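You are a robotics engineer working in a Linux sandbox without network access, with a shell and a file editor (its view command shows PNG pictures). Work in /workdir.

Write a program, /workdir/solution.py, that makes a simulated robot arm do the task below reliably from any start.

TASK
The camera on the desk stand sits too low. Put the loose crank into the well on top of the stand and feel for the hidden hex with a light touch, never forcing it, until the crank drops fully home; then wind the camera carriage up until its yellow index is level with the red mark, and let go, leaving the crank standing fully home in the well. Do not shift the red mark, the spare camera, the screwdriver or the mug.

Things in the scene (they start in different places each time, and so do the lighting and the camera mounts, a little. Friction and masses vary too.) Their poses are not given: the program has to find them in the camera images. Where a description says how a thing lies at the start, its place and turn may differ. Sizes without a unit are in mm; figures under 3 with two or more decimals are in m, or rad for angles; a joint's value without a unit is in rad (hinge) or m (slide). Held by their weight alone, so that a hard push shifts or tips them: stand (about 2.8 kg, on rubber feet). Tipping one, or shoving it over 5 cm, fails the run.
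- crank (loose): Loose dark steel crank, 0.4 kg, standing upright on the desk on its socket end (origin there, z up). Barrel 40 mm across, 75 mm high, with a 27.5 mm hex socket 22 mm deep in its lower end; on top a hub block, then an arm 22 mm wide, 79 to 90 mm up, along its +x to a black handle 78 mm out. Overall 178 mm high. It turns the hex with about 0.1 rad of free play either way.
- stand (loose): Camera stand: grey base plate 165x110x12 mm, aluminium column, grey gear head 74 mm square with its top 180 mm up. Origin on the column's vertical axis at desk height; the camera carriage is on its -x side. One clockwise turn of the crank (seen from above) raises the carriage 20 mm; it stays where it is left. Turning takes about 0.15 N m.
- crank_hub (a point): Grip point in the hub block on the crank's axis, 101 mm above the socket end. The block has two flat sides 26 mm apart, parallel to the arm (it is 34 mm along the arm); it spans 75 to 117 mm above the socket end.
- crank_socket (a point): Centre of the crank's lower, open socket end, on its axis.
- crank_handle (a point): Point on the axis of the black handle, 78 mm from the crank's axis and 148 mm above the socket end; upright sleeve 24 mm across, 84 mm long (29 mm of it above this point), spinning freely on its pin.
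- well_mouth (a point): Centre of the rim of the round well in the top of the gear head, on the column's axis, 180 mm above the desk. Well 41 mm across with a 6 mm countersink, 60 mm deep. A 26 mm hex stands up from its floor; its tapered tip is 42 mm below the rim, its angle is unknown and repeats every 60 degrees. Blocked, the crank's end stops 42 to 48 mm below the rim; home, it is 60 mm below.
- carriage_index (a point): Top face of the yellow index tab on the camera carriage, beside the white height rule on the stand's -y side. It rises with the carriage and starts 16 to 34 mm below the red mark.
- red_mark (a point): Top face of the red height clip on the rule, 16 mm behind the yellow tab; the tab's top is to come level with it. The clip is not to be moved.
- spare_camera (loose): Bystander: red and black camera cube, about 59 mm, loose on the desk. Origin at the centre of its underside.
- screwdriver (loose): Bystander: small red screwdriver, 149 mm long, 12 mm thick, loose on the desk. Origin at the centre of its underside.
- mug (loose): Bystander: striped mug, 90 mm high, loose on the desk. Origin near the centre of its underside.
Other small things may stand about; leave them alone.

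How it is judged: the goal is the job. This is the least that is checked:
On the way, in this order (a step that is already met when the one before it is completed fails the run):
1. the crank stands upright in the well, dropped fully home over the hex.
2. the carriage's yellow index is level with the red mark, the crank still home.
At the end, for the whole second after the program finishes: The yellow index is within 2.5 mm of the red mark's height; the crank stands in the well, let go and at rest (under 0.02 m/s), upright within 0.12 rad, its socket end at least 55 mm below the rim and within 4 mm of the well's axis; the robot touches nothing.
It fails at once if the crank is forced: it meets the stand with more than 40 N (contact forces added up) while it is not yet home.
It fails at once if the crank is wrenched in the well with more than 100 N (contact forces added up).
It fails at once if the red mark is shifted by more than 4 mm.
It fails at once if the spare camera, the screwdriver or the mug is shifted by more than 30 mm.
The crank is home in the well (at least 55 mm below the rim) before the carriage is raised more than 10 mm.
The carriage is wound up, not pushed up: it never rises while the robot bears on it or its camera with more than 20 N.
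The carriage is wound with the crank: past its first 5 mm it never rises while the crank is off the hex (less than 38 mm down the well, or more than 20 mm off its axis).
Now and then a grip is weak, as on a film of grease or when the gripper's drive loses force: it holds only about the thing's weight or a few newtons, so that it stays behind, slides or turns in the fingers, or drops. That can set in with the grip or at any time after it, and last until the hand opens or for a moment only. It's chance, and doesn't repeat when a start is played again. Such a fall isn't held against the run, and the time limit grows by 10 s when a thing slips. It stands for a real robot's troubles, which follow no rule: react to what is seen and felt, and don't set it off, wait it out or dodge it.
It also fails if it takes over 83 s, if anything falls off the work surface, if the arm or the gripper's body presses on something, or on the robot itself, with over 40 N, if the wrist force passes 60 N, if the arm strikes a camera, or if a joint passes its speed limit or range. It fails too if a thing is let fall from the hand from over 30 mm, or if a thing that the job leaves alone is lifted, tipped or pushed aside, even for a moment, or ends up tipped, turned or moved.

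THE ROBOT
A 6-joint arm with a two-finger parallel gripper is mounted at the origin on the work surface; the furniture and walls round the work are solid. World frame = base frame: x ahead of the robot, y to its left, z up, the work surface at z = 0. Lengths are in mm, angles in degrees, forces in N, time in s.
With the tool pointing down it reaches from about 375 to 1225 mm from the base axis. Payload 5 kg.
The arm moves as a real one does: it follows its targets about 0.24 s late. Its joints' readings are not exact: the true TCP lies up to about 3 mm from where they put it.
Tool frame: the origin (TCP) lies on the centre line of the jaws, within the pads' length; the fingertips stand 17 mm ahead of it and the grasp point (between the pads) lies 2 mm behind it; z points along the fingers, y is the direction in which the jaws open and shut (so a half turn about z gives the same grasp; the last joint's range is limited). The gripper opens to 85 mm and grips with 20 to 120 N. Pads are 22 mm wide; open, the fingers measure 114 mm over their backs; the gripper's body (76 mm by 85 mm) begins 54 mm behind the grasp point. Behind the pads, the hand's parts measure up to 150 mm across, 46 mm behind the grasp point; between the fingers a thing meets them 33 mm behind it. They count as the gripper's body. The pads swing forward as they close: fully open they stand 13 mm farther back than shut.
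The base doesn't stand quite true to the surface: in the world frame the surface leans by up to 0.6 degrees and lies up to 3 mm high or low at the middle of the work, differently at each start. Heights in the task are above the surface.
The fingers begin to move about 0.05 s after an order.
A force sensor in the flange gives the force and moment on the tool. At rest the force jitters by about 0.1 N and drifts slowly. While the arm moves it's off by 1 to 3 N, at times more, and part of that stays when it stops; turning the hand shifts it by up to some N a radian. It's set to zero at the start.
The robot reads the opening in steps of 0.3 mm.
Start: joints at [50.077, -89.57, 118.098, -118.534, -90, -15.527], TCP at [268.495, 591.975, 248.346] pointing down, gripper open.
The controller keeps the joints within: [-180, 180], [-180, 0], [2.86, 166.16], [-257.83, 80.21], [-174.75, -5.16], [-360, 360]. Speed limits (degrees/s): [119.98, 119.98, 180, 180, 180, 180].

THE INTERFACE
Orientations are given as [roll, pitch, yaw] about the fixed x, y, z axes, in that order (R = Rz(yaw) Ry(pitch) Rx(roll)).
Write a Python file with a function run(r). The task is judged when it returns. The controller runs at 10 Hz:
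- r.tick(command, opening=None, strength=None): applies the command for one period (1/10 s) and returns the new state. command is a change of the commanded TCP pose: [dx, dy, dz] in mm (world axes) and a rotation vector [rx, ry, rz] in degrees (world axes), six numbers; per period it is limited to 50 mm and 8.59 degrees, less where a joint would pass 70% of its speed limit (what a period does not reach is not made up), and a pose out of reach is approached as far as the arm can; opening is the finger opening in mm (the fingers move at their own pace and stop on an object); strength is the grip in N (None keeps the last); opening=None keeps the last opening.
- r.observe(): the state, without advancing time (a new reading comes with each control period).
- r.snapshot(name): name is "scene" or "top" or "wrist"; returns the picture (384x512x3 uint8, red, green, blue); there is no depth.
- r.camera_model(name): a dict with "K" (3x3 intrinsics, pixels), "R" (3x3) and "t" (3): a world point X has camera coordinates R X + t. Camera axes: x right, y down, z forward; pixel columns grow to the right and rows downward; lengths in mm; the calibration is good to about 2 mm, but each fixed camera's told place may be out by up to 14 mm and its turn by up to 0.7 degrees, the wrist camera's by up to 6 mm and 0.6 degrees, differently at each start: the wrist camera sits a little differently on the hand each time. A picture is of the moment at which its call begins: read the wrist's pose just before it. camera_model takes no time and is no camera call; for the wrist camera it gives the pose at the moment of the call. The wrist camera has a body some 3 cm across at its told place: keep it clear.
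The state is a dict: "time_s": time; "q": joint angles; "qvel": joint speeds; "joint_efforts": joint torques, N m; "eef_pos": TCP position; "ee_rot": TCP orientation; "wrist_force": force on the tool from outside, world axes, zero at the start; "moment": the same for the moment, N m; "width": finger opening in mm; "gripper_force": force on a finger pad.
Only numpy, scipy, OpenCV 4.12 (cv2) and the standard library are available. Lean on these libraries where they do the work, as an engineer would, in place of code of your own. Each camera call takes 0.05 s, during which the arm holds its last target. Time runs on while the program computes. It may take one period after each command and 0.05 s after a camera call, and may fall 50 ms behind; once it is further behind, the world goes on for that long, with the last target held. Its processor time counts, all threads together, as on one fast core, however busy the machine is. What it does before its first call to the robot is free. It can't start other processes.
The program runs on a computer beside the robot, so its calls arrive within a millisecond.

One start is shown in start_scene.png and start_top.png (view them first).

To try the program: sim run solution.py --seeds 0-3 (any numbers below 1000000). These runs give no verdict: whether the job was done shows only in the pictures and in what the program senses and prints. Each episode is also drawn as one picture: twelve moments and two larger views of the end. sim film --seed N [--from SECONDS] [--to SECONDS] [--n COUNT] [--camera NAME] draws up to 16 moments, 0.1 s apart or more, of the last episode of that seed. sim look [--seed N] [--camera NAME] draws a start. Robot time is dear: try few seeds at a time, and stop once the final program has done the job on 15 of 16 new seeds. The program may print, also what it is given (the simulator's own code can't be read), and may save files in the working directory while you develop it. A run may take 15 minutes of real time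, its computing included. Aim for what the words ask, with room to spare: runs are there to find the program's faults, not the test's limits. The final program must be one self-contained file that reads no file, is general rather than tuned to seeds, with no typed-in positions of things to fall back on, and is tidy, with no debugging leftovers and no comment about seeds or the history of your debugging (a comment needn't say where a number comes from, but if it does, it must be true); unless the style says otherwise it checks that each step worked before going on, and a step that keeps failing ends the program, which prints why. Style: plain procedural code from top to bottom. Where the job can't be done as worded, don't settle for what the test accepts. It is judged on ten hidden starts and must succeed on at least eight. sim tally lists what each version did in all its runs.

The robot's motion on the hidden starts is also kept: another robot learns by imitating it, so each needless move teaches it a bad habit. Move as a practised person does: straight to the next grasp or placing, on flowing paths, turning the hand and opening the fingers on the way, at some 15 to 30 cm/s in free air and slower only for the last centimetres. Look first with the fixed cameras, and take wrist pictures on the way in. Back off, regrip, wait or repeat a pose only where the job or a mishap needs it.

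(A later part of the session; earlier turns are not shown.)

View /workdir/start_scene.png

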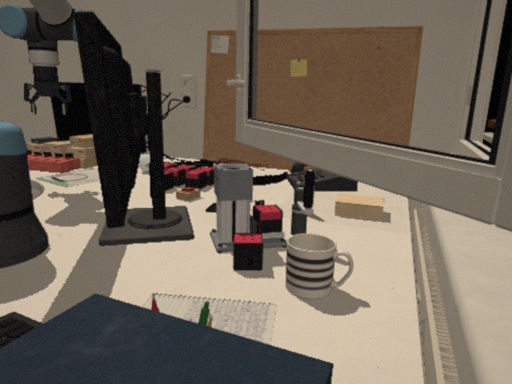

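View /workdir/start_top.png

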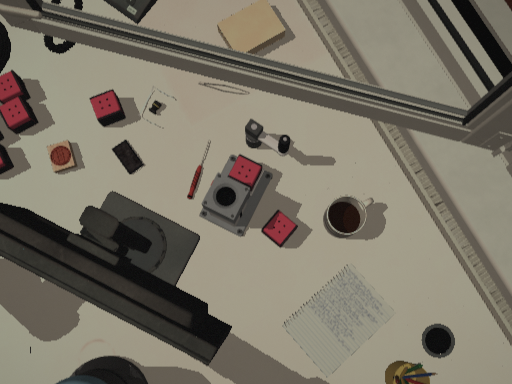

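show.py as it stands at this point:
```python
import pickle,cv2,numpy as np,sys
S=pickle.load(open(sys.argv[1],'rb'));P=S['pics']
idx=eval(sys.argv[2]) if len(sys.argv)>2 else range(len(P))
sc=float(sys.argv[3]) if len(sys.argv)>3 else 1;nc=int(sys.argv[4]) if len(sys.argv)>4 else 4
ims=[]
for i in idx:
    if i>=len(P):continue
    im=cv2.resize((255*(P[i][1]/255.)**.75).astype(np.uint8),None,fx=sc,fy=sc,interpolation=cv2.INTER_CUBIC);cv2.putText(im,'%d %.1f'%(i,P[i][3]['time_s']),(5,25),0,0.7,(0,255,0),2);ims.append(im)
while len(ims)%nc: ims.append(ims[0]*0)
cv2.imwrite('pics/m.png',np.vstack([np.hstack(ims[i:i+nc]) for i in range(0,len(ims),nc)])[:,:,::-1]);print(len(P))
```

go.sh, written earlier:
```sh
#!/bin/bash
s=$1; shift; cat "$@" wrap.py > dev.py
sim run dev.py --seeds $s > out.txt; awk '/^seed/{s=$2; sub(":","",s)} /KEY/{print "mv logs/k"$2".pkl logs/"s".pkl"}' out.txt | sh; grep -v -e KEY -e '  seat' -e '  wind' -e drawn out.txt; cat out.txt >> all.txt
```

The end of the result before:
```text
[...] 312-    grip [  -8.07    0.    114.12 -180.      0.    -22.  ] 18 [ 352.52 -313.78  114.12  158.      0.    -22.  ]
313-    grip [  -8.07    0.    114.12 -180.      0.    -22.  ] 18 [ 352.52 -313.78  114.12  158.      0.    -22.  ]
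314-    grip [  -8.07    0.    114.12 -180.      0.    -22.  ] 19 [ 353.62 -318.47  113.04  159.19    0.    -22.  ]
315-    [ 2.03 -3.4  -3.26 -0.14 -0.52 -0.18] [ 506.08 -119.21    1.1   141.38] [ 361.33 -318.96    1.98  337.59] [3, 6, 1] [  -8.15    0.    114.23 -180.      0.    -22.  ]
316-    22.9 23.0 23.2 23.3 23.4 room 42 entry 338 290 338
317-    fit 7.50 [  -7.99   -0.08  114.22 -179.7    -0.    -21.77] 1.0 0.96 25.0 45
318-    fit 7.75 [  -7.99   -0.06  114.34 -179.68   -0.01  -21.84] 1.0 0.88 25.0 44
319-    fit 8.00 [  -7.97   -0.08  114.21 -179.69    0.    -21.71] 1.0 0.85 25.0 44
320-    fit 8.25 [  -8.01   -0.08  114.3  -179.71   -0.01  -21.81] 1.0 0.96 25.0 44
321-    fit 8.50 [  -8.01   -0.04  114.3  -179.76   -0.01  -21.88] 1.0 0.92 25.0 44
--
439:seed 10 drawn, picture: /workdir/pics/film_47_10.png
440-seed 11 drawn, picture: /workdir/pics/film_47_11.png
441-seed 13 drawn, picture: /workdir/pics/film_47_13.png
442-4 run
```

```bash
cd /workdir && ./go.sh 2,100,101 solution.py post.py
```

```text
seed 2: ran (51.4 s)
  peaks (forces smoothed over 0.04 s; joint_speed as a share of its limit): {'wrist_N': 12.56, 'joint_speed': 0.51}
  printed:
    grip [ -0.27   0.   105.84 180.     0.    -4.  ] 16 [ 449.74 -340.85  105.84  190.      0.     -4.  ]
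    grip [ -0.27   0.   105.84 180.     0.    -4.  ] 16 [ 449.74 -340.85  105.84  190.      0.     -4.  ]
    grip [ -1.07   0.   107.68 180.     0.    -8.  ] 20 [ 436.65 -342.04  107.68  190.      0.     -8.  ]
    [-1.54 -5.52 -1.37  0.15 -0.06  0.23] [ 581.79 -274.68    0.22  123.46] [ 437.69 -342.88   -0.4     9.24] [3, 6, 1] [ -1.71   0.   107.95 180.     0.    -8.  ]
    24.9 25.4 25.4 25.7 25.5 room 11 entry 109 -38 9
    let go 17.6 [  0.87  -0.05 120.    77.33]
    Stopped: the winding was interrupted too often
seed 100: ran (27.5 s)
  peaks (forces smoothed over 0.04 s; joint_speed as a share of its limit): {'wrist_N': 6.15, 'joint_speed': 0.46}
  printed:
    grip [  0.   0. 104.   0.   0.   0.] 9 [ 461.2 -498.   104.    74.     0.     0. ]
    grip [  0.   0. 104.   0.   0.   0.] 15 [ 466.51 -478.84  104.     74.      0.      0.  ]
    [ 0.06 -6.24  0.24  0.57  0.03  0.29] [ 503.64 -254.44    0.26  122.11] [ 466.32 -478.8     3.03   73.43] [3, 3, 1] [  0.   0. 104.   0.   0.   0.]
    28.0 28.5 29.0 29.5 29.7 entry 205 202 73
    SLIP
    entry 205 202 73
    Stopped: the crank is not to be seen in the well
seed 101: ran (35.15 s)
  peaks (forces smoothed over 0.04 s; joint_speed as a share of its limit): {'wrist_N': 7.34, 'joint_speed': 0.45}
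  printed:
    grip [  -8.07    0.    114.12 -180.      0.    -22.  ] 1 [ 419.97 -241.81  114.12  120.      0.    -22.  ]
    grip [  -8.07    0.    114.12 -180.      0.    -22.  ] 1 [ 419.97 -241.81  114.12  120.      0.    -22.  ]
    grip [  -8.07    0.    114.12 -180.      0.    -22.  ] 1 [ 420.06 -234.96  114.12  120.      0.    -22.  ]
    [-0.62 -2.99  1.32 -0.46  0.   -0.3 ] [ 510.3  -181.18   -1.83  140.58] [ 423.76 -243.35   -2.65  301.56] [3, 5, 1] [  -8.28    0.    114.14 -180.      0.    -22.  ]
    22.3 22.1 22.2 22.4 22.4 room 29 entry 302 269 302
    let go 16.5 [  0.05   0.05 120.   263.58]
    let go 23.9 [   0.24   -1.01  120.   -146.49]
    The carriage had 22.3 mm to go; the scene camera saw it rise 21.6 mm.
    done 25.0
    LEVEL [ 77.52 117.48] 39.96
    LEVEL [77.71 98.69] 20.98
3 run
```

```bash
cd /workdir && awk '/^seed 2:/,/^seed 100:/' out.txt | grep -v '^ *fit' | cut -c1-130 | awk 'NR>8 && (NR%3==0)' | head -120
```

```bash
cd /workdir && awk '/^seed 100:/,/^seed 101:/' out.txt | cut -c1-130 | awk '!/wind/ || NR%4==0' | head -150; python show.py logs/100.pkl "range(0,1)"
```

```text
    [-1.54 -5.52 -1.37  0.15 -0.06  0.23] [ 581.79 -274.68    0.22  123.46] [ 437.69 -342.88   -0.4     9.24] [3, 6, 1] [ -1.71   
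      seat 11.65 d -9.9 aim -8.2 [-0.01 -0.01  0.01] [ 582.01 -274.99  186.4   109.06]
      seat 11.95 d -6.0 aim -2.2 [-0.05  0.06  0.83] [ 582.01 -274.99  180.4   109.06]
      seat 12.25 d -0.2 aim 3.3 [ 0.05 -0.05 -0.74] [ 582.01 -274.99  175.54  109.06]
      seat 12.55 d 4.7 aim 7.5 [ 0.03 -0.04 -0.65] [ 582.01 -274.99  171.1   109.06]
      seat 12.85 d 9.5 aim 15.4 [-0.02  0.07  0.92] [ 582.01 -274.99  160.8   109.06]
      seat 13.15 d 19.0 aim 27.4 [-0.01  0.03  0.36] [ 582.01 -274.99  148.8   109.06]
      seat 13.45 d 30.7 aim 39.2 [ 0.03 -0.04 -0.26] [ 582.01 -274.99  139.33  109.06]
      seat 13.75 d 40.1 aim 42.3 [ 0.05 -0.11 -1.23] [ 582.01 -274.99  137.17  109.06]
      seat 14.05 d 43.2 aim 44.4 [0.86 0.25 1.14] [ 582.03 -274.99  135.07  109.06]
      seat 14.35 d 44.0 aim 43.7 [0.76 1.89 7.23] [ 582.09 -274.87  136.37  103.06]
      seat 14.70 d 43.9 aim 43.9 [1.2  1.21 5.02] [ 582.2  -274.75  136.3    97.06]
      seat 15.05 d 43.9 aim 43.9 [0.96 0.8  5.29] [ 582.28 -274.68  136.31   91.06]
      seat 15.35 d 43.9 aim 44.1 [0.9  0.5  4.82] [ 582.34 -274.64  136.21   85.06]
      seat 15.70 d 44.1 aim 44.2 [0.79 0.24 4.48] [ 582.38 -274.62  136.01   79.06]
      seat 16.05 d 44.7 aim 45.2 [ 1.32 -0.38  0.4 ] [ 582.47 -274.64  134.3    77.06]
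      seat 16.35 d 46.2 aim 47.3 [ 1.01 -0.48  0.05] [ 582.54 -274.67  132.2    77.06]
      seat 16.65 d 48.2 aim 49.9 [ 0.83 -0.41 -0.14] [ 582.6  -274.7   128.37   77.06]
      seat 16.95 d 51.9 aim 55.8 [ 0.65 -0.28  0.13] [ 582.62 -274.72  122.37   77.06]
      seat 17.25 d 57.5 aim 59.2 [ 0.69 -0.33 -0.62] [ 582.65 -274.73  121.02   77.06]
      wind 18.95 76 [-0.09 -0.29  4.8 ] -0.01 [ 582.65 -274.73] [0. 0.] 25.284
      wind 19.25 62 [0.69 0.89 5.71] 0.03 [ 582.66 -274.72] [ 0. -0.] 25.284
      wind 19.55 38 [-1.77 -0.33  5.43] 0.24 [ 582.64 -274.72] [-0.    0.01] 25.284
      wind 19.85 17 [-1.84 -0.73  4.83] 0.24 [ 582.54 -274.74] [-0.05  0.02] 25.284
      wind 21.55 13 [ 0.17  0.11 -1.97] 0.02 [ 582.47 -274.77] [0. 0.] 25.284
      wind 21.85 26 [ 0.19  0.11 -2.61] 0.03 [ 582.47 -274.77] [0. 0.] 25.284
      wind 22.15 50 [0.16 0.13 0.22] 0.02 [ 582.47 -274.77] [0. 0.] 25.284
      wind 22.45 72 [ 0.09  0.16 -1.88] 0.02 [ 582.47 -274.77] [0. 0.] 25.284
      seat 23.05 d 34.5 aim 37.9 [ 0.06  0.12 -1.38] [ 582.47 -274.77  139.9    76.97]
      seat 23.35 d 39.7 aim 42.1 [ 0.06  0.13 -1.54] [ 582.47 -274.77  137.42   76.97]
      seat 23.65 d 43.0 aim 44.2 [ 0.07  0.13 -1.61] [ 582.47 -274.77  135.32   76.97]
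      seat 23.95 d 45.1 aim 46.3 [ 0.6  -0.41 -0.61] [ 582.48 -274.77  133.22   76.97]
      seat 24.25 d 47.2 aim 48.4 [ 0.7  -0.52 -1.13] [ 582.52 -274.8   130.87   76.97]
      seat 24.55 d 49.7 aim 52.9 [ 0.59 -0.42 -0.7 ] [ 582.55 -274.82  125.29   76.97]
      seat 24.85 d 54.8 aim 58.9 [ 0.55 -0.32 -1.2 ] [ 582.56 -274.83  121.02   76.97]
      wind 25.20 75 [ 0.57 -0.35 -2.48] -0.01 [ 582.57 -274.83] [-0. -0.] 25.284
      wind 25.50 62 [ 2.03 -1.33 -0.85] 0.11 [ 582.61 -274.85] [-0.   -0.02] 25.284
      wind 25.80 38 [ 0.57 -1.11 -0.36] 0.2 [ 582.69 -274.92] [-0.01 -0.08] 25.284
      wind 26.10 17 [-0.72 -0.68  1.89] 0.21 [ 582.7  -274.96] [-0.01 -0.09] 25.284
      wind 27.80 13 [ 0.15  0.08 -1.87] 0.02 [ 582.68 -274.97] [0. 0.] 25.284
      wind 28.10 26 [ 0.16  0.11 -1.48] 0.02 [ 582.68 -274.97] [0. 0.] 25.284
      wind 28.40 50 [ 0.13  0.15 -1.57] 0.02 [ 582.68 -274.97] [0. 0.] 25.284
      wind 28.70 72 [ 0.09  0.14 -2.04] 0.01 [ 582.68 -274.97] [0. 0.] 25.284
      seat 29.30 d 33.8 aim 37.2 [ 0.08  0.13 -2.15] [ 582.68 -274.97  140.23   76.97]
      seat 29.60 d 39.3 aim 41.9 [ 0.04  0.13 -1.63] [ 582.68 -274.97  137.57   76.97]
      seat 29.90 d 42.8 aim 44.0 [ 0.09  0.12 -2.07] [ 582.68 -274.97  135.47   76.97]
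      seat 30.20 d 45.0 aim 46.1 [ 0.14  0.03 -1.68] [ 582.68 -274.97  133.37   76.97]
      seat 30.50 d 47.1 aim 48.2 [ 0.2  -0.02 -1.74] [ 582.68 -274.97  131.11   76.97]
      seat 30.80 d 49.5 aim 52.5 [ 0.15  0.02 -1.58] [ 582.68 -274.97  125.69   76.97]
      seat 31.10 d 54.5 aim 58.5 [ 0.14  0.07 -1.66] [ 582.68 -274.97  121.02   76.97]
      wind 31.45 75 [ 0.17  0.02 -1.79] -0.01 [ 582.68 -274.97] [0. 0.] 25.284
      wind 31.75 62 [ 1.6  -0.84 -1.93] 0.11 [ 582.69 -274.98] [ 0.   -0.01] 25.284
      wind 32.05 38 [ 0.37 -0.78 -0.26] 0.2 [ 582.75 -275.02] [ 0.   -0.04] 25.284
      wind 32.35 17 [-0.74 -0.54  1.23] 0.21 [ 582.75 -275.03] [-0.   -0.05] 25.284
      wind 34.05 13 [ 0.14  0.11 -2.  ] 0.02 [ 582.73 -275.04] [0. 0.] 25.284
      wind 34.35 26 [ 0.18  0.06 -1.38] 0.02 [ 582.73 -275.04] [0. 0.] 25.284
      wind 34.65 50 [ 0.15  0.12 -1.84] 0.03 [ 582.73 -275.04] [0. 0.] 25.284
      wind 34.95 72 [ 0.11  0.11 -2.11] -0.01 [ 582.73 -275.04] [0. 0.] 25.284
      seat 35.55 d 33.8 aim 37.2 [ 0.08  0.12 -2.17] [ 582.73 -275.04  140.23   76.97]
      seat 35.85 d 39.3 aim 41.9 [ 0.07  0.13 -1.65] [ 582.73 -275.04  137.57   76.97]
      seat 36.15 d 42.8 aim 44.0 [ 0.07  0.11 -1.97] [ 582.73 -275.04  135.47   76.97]
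      seat 36.45 d 45.0 aim 46.1 [ 0.09  0.12 -1.5 ] [ 582.73 -275.04  133.37   76.97]
      seat 36.75 d 47.1 aim 48.2 [ 0.07  0.09 -1.4 ] [ 582.73 -275.04  131.11   76.97]
      seat 37.05 d 49.5 aim 52.5 [ 0.02  0.13 -1.18] [ 582.73 -275.04  125.69   76.97]
      seat 37.35 d 54.5 aim 58.5 [ 0.05  0.12 -0.91] [ 582.73 -275.04  121.02   76.97]
      wind 37.70 75 [ 0.05  0.14 -1.1 ] 0.01 [ 582.73 -275.04] [0. 0.] 25.284
      wind 38.00 62 [ 1.25 -0.65  0.36] 0.11 [ 582.73 -275.05] [ 0. -0.] 25.284
      wind 38.30 38 [ 0.24 -0.68 -1.72] 0.2 [ 582.77 -275.07] [ 0.   -0.03] 25.284
      wind 38.60 17 [-0.76 -0.49  0.78] 0.22 [ 582.77 -275.08] [-0.   -0.03] 25.284
      wind 40.30 13 [ 0.17  0.13 -2.14] 0.02 [ 582.75 -275.09] [0. 0.] 25.284
      wind 40.60 26 [ 0.18  0.12 -2.45] 0.02 [ 582.75 -275.09] [0. 0.] 25.284
      wind 40.90 50 [ 0.16  0.12 -2.68] 0.01 [ 582.75 -275.09] [0. 0.] 25.284
      wind 41.20 72 [ 0.1   0.13 -1.37] 0.01 [ 582.75 -275.09] [0. 0.] 25.284
      seat 41.80 d 33.8 aim 37.2 [ 0.07  0.13 -2.5 ] [ 582.75 -275.09  140.23   76.97]
      seat 42.10 d 39.3 aim 41.9 [ 0.03  0.14 -1.5 ] [ 582.75 -275.09  137.57   76.97]
      seat 42.40 d 42.8 aim 44.0 [-0.01  0.12 -0.91] [ 582.75 -275.09  135.47   76.97]
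      seat 42.70 d 45.0 aim 46.1 [ 0.05  0.14 -1.36] [ 582.75 -275.09  133.37   76.97]
      seat 43.00 d 47.1 aim 48.2 [ 0.08  0.12 -1.75] [ 582.75 -275.09  131.11   76.97]
      seat 43.30 d 49.5 aim 52.5 [ 0.07  0.13 -1.47] [ 582.75 -275.09  125.69   76.97]
      seat 43.60 d 54.5 aim 58.5 [ 0.04  0.12 -1.34] [ 582.75 -275.09  121.02   76.97]
      wind 43.95 75 [ 0.06  0.15 -2.39] 0.0 [ 582.75 -275.09] [0. 0.] 25.284
      wind 44.25 62 [ 1.17 -0.54 -1.95] 0.12 [ 582.75 -275.09] [ 0. -0.] 25.284
      wind 44.55 38 [ 0.19 -0.58 -1.78] 0.2 [ 582.78 -275.11] [ 0.   -0.02] 25.284
      wind 44.85 17 [-0.78 -0.45 -0.02] 0.22 [ 582.78 -275.12] [-0.   -0.02] 25.284
      wind 46.55 13 [ 0.15  0.09 -2.62] 0.02 [ 582.76 -275.13] [0. 0.] 25.284
      wind 46.85 26 [ 0.16  0.1  -1.83] 0.01 [ 582.76 -275.13] [0. 0.] 25.284
      wind 47.15 50 [ 0.17  0.14 -3.81] 0.03 [ 582.76 -275.13] [0. 0.] 25.284
      wind 47.45 72 [ 0.09  0.13 -1.5 ] 0.0 [ 582.76 -275.13] [0. 0.] 25.284
      seat 48.05 d 33.8 aim 37.2 [ 0.05  0.16 -1.57] [ 582.76 -275.13  140.23   76.97]
      seat 48.35 d 39.3 aim 41.9 [ 0.07  0.15 -1.62] [ 582.76 -275.13  137.57   76.97]
      seat 48.65 d 42.8 aim 44.0 [ 0.08  0.12 -2.38] [ 582.76 -275.13  135.47   76.97]
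      seat 48.95 d 45.0 aim 46.1 [ 0.03  0.12 -1.73] [ 582.76 -275.13  133.37   76.97]
      seat 49.25 d 47.1 aim 48.2 [ 0.07  0.12 -1.93] [ 582.76 -275.13  131.11   76.97]
      seat 49.55 d 49.5 aim 52.5 [ 0.04  0.13 -1.38] [ 582.76 -275.13  125.69   76.97]
      seat 49.85 d 54.5 aim 58.5 [ 0.08  0.1  -2.24] [ 582.76 -275.13  121.02   76.97]
seed 100: ran (27.5 s)
```

```text
seed 100: ran (27.5 s)
  peaks (forces smoothed over 0.04 s; joint_speed as a share of its limit): {'wrist_N': 6.15, 'joint_speed': 0.46}
  printed:
    KEY 315797
    crank score [ 461.2 -498.     0.    74. ] 0.9008067624400192
    grip [  0.   0. 104.   0.   0.   0.] 9 [ 461.2 -498.   104.    74.     0.     0. ]
    grip [  0.   0. 104.   0.   0.   0.] 15 [ 466.51 -478.84  104.     74.      0.      0.  ]
    [ 0.06 -6.24  0.24  0.57  0.03  0.29] [ 503.64 -254.44    0.26  122.11] [ 466.32 -478.8     3.03   73.43] [3, 3, 1] [  0.   0.
    28.0 28.5 29.0 29.5 29.7 entry 205 202 73
    fit 8.45 [ -1.56   0.24 106.74  -0.65  -0.03  -0.17] 1.0 0.69 25.3 45
    fit 8.70 [ -1.41   0.23 106.95  -0.61  -0.05  -0.  ] 1.0 0.63 25.3 45
    fit 8.95 [ -0.62   0.18 104.41  -0.81   0.01  -0.06] 0.12 0.43 25.3 45
    SLIP
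    fit 8.95 [ -1.56   0.18 106.82   0.12  -0.03  -0.93] 1.0 0.88 25.3 45
    entry 205 202 73
    fit 9.20 [ -1.54   0.18 107.12   0.11  -0.06  -0.96] 1.0 0.88 24.0 122
    fit 9.45 [ -1.54   0.22 107.14   0.06  -0.06  -0.96] 1.0 0.88 24.0 123
    fit 9.70 [ -1.52   0.24 107.08   0.04  -0.06  -0.98] 1.0 0.88 24.0 123
    fit 9.95 [ -1.54   0.21 107.08   0.05  -0.06  -0.96] 1.0 0.88 24.0 123
    fit 10.20 [ -1.56   0.24 107.21   0.09  -0.04  -0.96] 1.0 0.88 24.0 123
    fit 10.45 [ -1.81   0.18 106.6   -0.28  -0.08  -0.69] 1.0 0.92 24.0 123
    fit 10.70 [ -1.94   0.17 106.52  -0.37  -0.11  -0.58] 1.0 0.96 24.0 123
    fit 11.05 [ -2.04   0.12 106.71  -0.26  -0.14  -0.51] 1.0 0.88 24.0 123
    fit 11.30 [ -1.73   0.15 107.01  -0.03  -0.1   -0.8 ] 0.94 0.8 24.0 123
    fit 11.55 [ -1.74   0.19 107.12   0.02  -0.05  -0.8 ] 0.94 0.84 24.0 123
    fit 11.80 [ -1.9    0.14 107.    -0.06  -0.08  -0.66] 0.88 0.78 24.0 123
      seat 11.95 d -11.1 aim -9.9 [-0.  0.  0.] [ 503.59 -254.43  188.18  205.06]
      seat 12.10 d -10.0 aim -7.9 [-0.01 -0.03 -0.3 ] [ 503.59 -254.43  186.18  205.06]
      seat 12.20 d -9.1 aim -5.9 [-0.01 -0.01  0.29] [ 503.59 -254.43  184.18  205.06]
      seat 12.30 d -7.7 aim -3.9 [-0.01  0.03  0.36] [ 503.59 -254.43  182.18  205.06]
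      seat 12.40 d -6.0 aim -1.9 [0.01 0.02 0.53] [ 503.59 -254.43  180.18  205.06]
      seat 12.50 d -4.1 aim 0.1 [-0.01 -0.02 -0.53] [ 503.59 -254.43  178.2   205.06]
      seat 12.60 d -2.1 aim 2.1 [-0.   -0.   -0.51] [ 503.59 -254.43  176.8   205.06]
      seat 12.70 d -0.1 aim 3.5 [-0.    0.   -0.37] [ 503.59 -254.43  175.4   205.06]
      seat 12.80 d 1.7 aim 4.9 [-0.02 -0.   -1.07] [ 503.59 -254.43  174.    205.06]
      seat 12.90 d 3.3 aim 6.3 [-0.02 -0.02 -0.84] [ 503.59 -254.43  172.6   205.06]
      seat 13.00 d 4.8 aim 7.7 [-0.01 -0.04 -0.21] [ 503.59 -254.43  170.86  205.06]
      seat 13.10 d 6.2 aim 9.4 [-0.01  0.    0.59] [ 503.59 -254.43  168.21  205.06]
      seat 13.20 d 7.7 aim 12.0 [ 0.42  0.41 -0.12] [ 503.59 -254.43  164.21  205.06]
      seat 13.30 d 9.6 aim 16.0 [ 0.51  0.6  -0.22] [ 503.6  -254.42  160.21  205.06]
      seat 13.40 d 12.3 aim 20.0 [0.51 0.69 0.43] [ 503.61 -254.41  156.21  205.06]
      seat 13.50 d 15.7 aim 24.0 [ 0.56  0.81 -0.26] [ 503.62 -254.39  152.21  205.06]
      seat 13.60 d 19.4 aim 28.0 [ 0.56  0.82 -0.82] [ 503.63 -254.38  148.21  205.06]
      seat 13.70 d 23.3 aim 32.0 [0.54 0.86 0.52] [ 503.64 -254.36  144.21  205.06]
      seat 13.80 d 27.2 aim 36.0 [0.5  0.86 0.15] [ 503.65 -254.34  140.79  205.06]
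      seat 13.90 d 31.1 aim 39.5 [ 1.53  1.33 -0.16] [ 503.7  -254.3   139.26  205.06]
      seat 14.00 d 34.9 aim 41.0 [ 1.57  1.19 -0.16] [ 503.74 -254.27  138.56  205.06]
      seat 14.10 d 38.0 aim 41.7 [1.66 1.06 0.32] [ 503.79 -254.24  137.86  205.06]
      seat 14.20 d 40.0 aim 42.4 [1.47 0.97 0.31] [ 503.84 -254.21  137.16  205.06]
      seat 14.30 d 41.3 aim 43.1 [1.28 0.8  0.03] [ 503.87 -254.19  136.46  205.06]
      seat 14.40 d 42.3 aim 43.8 [ 1.1   0.66 -0.06] [ 503.9  -254.17  135.76  205.06]
      seat 14.50 d 43.1 aim 44.5 [0.9  0.55 0.29] [ 503.92 -254.16  135.06  205.06]
      seat 14.60 d 43.9 aim 45.2 [0.84 0.46 0.12] [ 503.93 -254.15  134.36  205.06]
      seat 14.70 d 44.6 aim 45.9 [0.57 0.57 1.4 ] [ 503.94 -254.14  133.66  205.06]
      seat 14.80 d 45.2 aim 46.6 [0.66 1.77 4.82] [ 503.96 -254.09  135.03  203.06]
    fit 14.90 [ -2.03   0.07 106.84  -0.22  -0.17  -0.69] 0.88 0.87 24.0 124
      seat 14.90 d 45.6 aim 45.2 [0.3  2.15 6.41] [ 503.97 -254.02  134.74  201.06]
      seat 15.05 d 45.7 aim 45.5 [0.37 2.39 4.63] [ 503.98 -253.95  134.51  199.06]
      seat 15.15 d 45.6 aim 45.7 [0.67 2.29 3.91] [ 504.   -253.87  134.51  197.06]
      seat 15.25 d 45.6 aim 45.8 [0.72 2.49 4.37] [ 504.03 -253.79  134.52  195.06]
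    fit 15.35 [ -2.05   0.07 106.83  -0.28  -0.19  -0.7 ] 0.94 0.95 24.0 124
      seat 15.35 d 45.7 aim 45.7 [0.79 2.62 5.09] [ 504.05 -253.71  134.54  193.06]
      seat 15.50 d 45.6 aim 45.7 [0.79 2.71 7.28] [ 504.08 -253.62  134.83  191.06]
      seat 15.60 d 45.5 aim 45.4 [0.48 3.21 9.63] [ 504.09 -253.51  135.2   189.06]
      seat 15.70 d 45.3 aim 45.1 [0.65 3.12 9.38] [ 504.12 -253.41  135.37  187.06]
    fit 15.80 [ -1.99   0.05 106.79  -0.26  -0.17  -0.68] 0.94 0.92 24.0 124
      seat 15.80 d 45.1 aim 44.9 [0.93 2.32 6.84] [ 504.14 -253.33  135.27  185.06]
      seat 15.95 d 45.0 aim 45.0 [1.33 1.41 4.21] [ 504.18 -253.29  135.14  183.06]
      seat 16.05 d 44.9 aim 45.1 [1.38 1.14 4.64] [ 504.22 -253.26  135.24  181.06]
      seat 16.15 d 44.9 aim 45.0 [1.39 1.08 5.16] [ 504.26 -253.23  135.3   179.06]
    fit 16.25 [ -2.14   0.05 106.62  -0.31  -0.16  -0.53] 1.0 1.0 24.0 124
      seat 16.25 d 44.9 aim 45.0 [1.38 0.97 5.15] [ 504.3  -253.2   135.3   177.06]
      seat 16.40 d 44.9 aim 45.0 [1.38 0.75 4.52] [ 504.34 -253.18  135.27  175.06]
      seat 16.50 d 44.9 aim 45.0 [1.39 0.66 4.71] [ 504.38 -253.16  135.3   173.06]
      seat 16.60 d 44.9 aim 45.0 [1.34 0.56 4.78] [ 504.41 -253.15  135.3   171.06]
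    fit 16.70 [ -2.14   0.04 106.6   -0.32  -0.17  -0.51] 1.0 0.97 24.0 124
      seat 16.70 d 44.9 aim 45.0 [1.37 0.43 3.98] [ 504.45 -253.13  135.2   169.06]
      seat 16.85 d 44.9 aim 45.1 [1.36 0.3  2.81] [ 504.48 -253.13  135.05  167.06]
      seat 16.95 d 45.0 aim 45.2 [1.37 0.26 4.8 ] [ 504.52 -253.12  135.23  165.06]
      seat 17.05 d 45.0 aim 45.0 [1.35 0.24 4.25] [ 504.55 -253.11  135.1   163.06]
    fit 17.15 [ -2.17   0.04 106.47  -0.38  -0.19  -0.49] 0.88 0.95 24.0 123
      seat 17.15 d 45.1 aim 45.2 [1.3  0.16 3.74] [ 504.58 -253.11  135.02  161.06]
      seat 17.30 d 45.1 aim 45.2 [1.33 0.22 2.71] [ 504.62 -253.1   134.84  159.06]
      seat 17.40 d 45.2 aim 45.4 [1.3  0.19 2.31] [ 504.65 -253.1   134.72  157.06]
      seat 17.50 d 45.3 aim 45.5 [1.11 0.22 1.09] [ 504.68 -253.09  134.02  157.06]
      seat 17.60 d 45.5 aim 46.2 [ 1.36 -0.41 -0.3 ] [ 504.71 -253.11  133.32  157.06]
      seat 17.70 d 45.9 aim 46.9 [ 1.46 -0.35  0.67] [ 504.75 -253.11  132.62  157.06]
      seat 17.80 d 46.4 aim 47.6 [ 1.4  -0.39  0.7 ] [ 504.79 -253.12  131.92  157.06]
      seat 17.90 d 47.0 aim 48.3 [ 1.36 -0.41  0.19] [ 504.82 -253.14  131.    157.06]
      seat 18.00 d 47.7 aim 49.3 [ 1.31 -0.37  0.66] [ 504.85 -253.14  129.49  157.06]
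      seat 18.10 d 48.4 aim 50.8 [ 1.17 -0.36  0.48] [ 504.88 -253.15  127.49  157.06]
      seat 18.20 d 49.5 aim 52.8 [ 1.08 -0.29 -0.13] [ 504.91 -253.16  125.49  157.06]
      seat 18.30 d 50.9 aim 54.8 [ 1.05 -0.27  0.06] [ 504.93 -253.17  123.49  157.06]
      seat 18.40 d 52.6 aim 56.8 [ 1.04 -0.23  1.15] [ 504.95 -253.17  121.49  157.06]
      seat 18.50 d 54.5 aim 58.8 [ 0.91 -0.22  0.17] [ 504.97 -253.17  121.06  157.06]
      seat 18.60 d 56.4 aim 59.2 [ 0.86 -0.23 -0.1 ] [ 504.98 -253.18  121.06  157.06]
    fit 18.70 [ -2.08   0.04 106.53  -0.31  -0.17  -0.53] 1.0 0.97 24.0 123
      wind 18.95 153 [ 0.73 -0.09 -0.46] 0.02 [ 505.   -253.18] [-1.85  0.15] 23.993999999999996
      wind 19.35 126 [ 0.75 -1.87 -0.68] 0.23 [ 505.03 -253.18] [-1.86  0.14] 23.993999999999996
      wind 19.75 94 [ 0.91 -2.05 -1.26] 0.22 [ 505.09 -253.33] [-1.94  0.15] 23.993999999999996
      wind 20.15 61 [ 0.6  -2.18  0.54] 0.22 [ 505.15 -253.48] [-2.01  0.1 ] 23.993999999999996
      wind 20.55 28 [-0.17 -2.25  1.6 ] 0.2 [ 505.18 -253.65] [-2.06  0.04] 23.993999999999996
      wind 20.95 -5 [-1.05 -1.84  1.96] 0.18 [ 505.13 -253.81] [-2.11 -0.03] 23.993999999999996
      wind 21.35 -38 [-1.82 -1.4   1.87] 0.16 [ 505.03 -253.93] [-2.14 -0.11] 23.993999999999996
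      wind 21.75 -70 [-2.23 -0.48  3.57] 0.16 [ 504.88 -254.02] [-2.15 -0.19] 23.993999999999996
      wind 22.15 -103 [-1.86  0.58  3.2 ] 0.15 [ 504.72 -254.02] [-2.16 -0.27] 23.993999999999996
      wind 22.55 -136 [-0.84  1.    2.13] 0.17 [ 504.62 -253.97] [-2.16 -0.33] 23.993999999999996
      wind 22.95 -169 [0.12 0.6  1.95] 0.19 [ 504.59 -253.93] [-2.17 -0.36] 23.993999999999996
      wind 23.35 -202 [ 0.3   0.49 -0.27] 0.22 [ 504.6  -253.92] [-2.17 -0.36] 23.993999999999996
      wind 23.75 -234 [0.55 0.43 0.53] 0.23 [ 504.6  -253.91] [-2.17 -0.37] 23.993999999999996
      wind 24.15 -267 [0.5  0.48 0.21] 0.22 [ 504.62 -253.9 ] [-2.17 -0.37] 23.993999999999996
      wind 24.55 -300 [0.52 0.61 0.7 ] 0.22 [ 504.63 -253.88] [-2.16 -0.38] 23.993999999999996
      wind 24.95 -333 [0.64 0.44 1.27] 0.19 [ 504.65 -253.86] [-2.14 -0.38] 23.993999999999996
      wind 25.35 -365 [0.66 0.27 1.8 ] 0.17 [ 504.67 -253.85] [-2.13 -0.38] 23.993999999999996
    fit 26.15 [ -2.79  -1.06 109.77   1.73  -0.1   -0.89] 0.88 0.45 44.6 0
    Stopped: the crank is not to be seen in the well
seed 101: ran (35.15 s)
38
```

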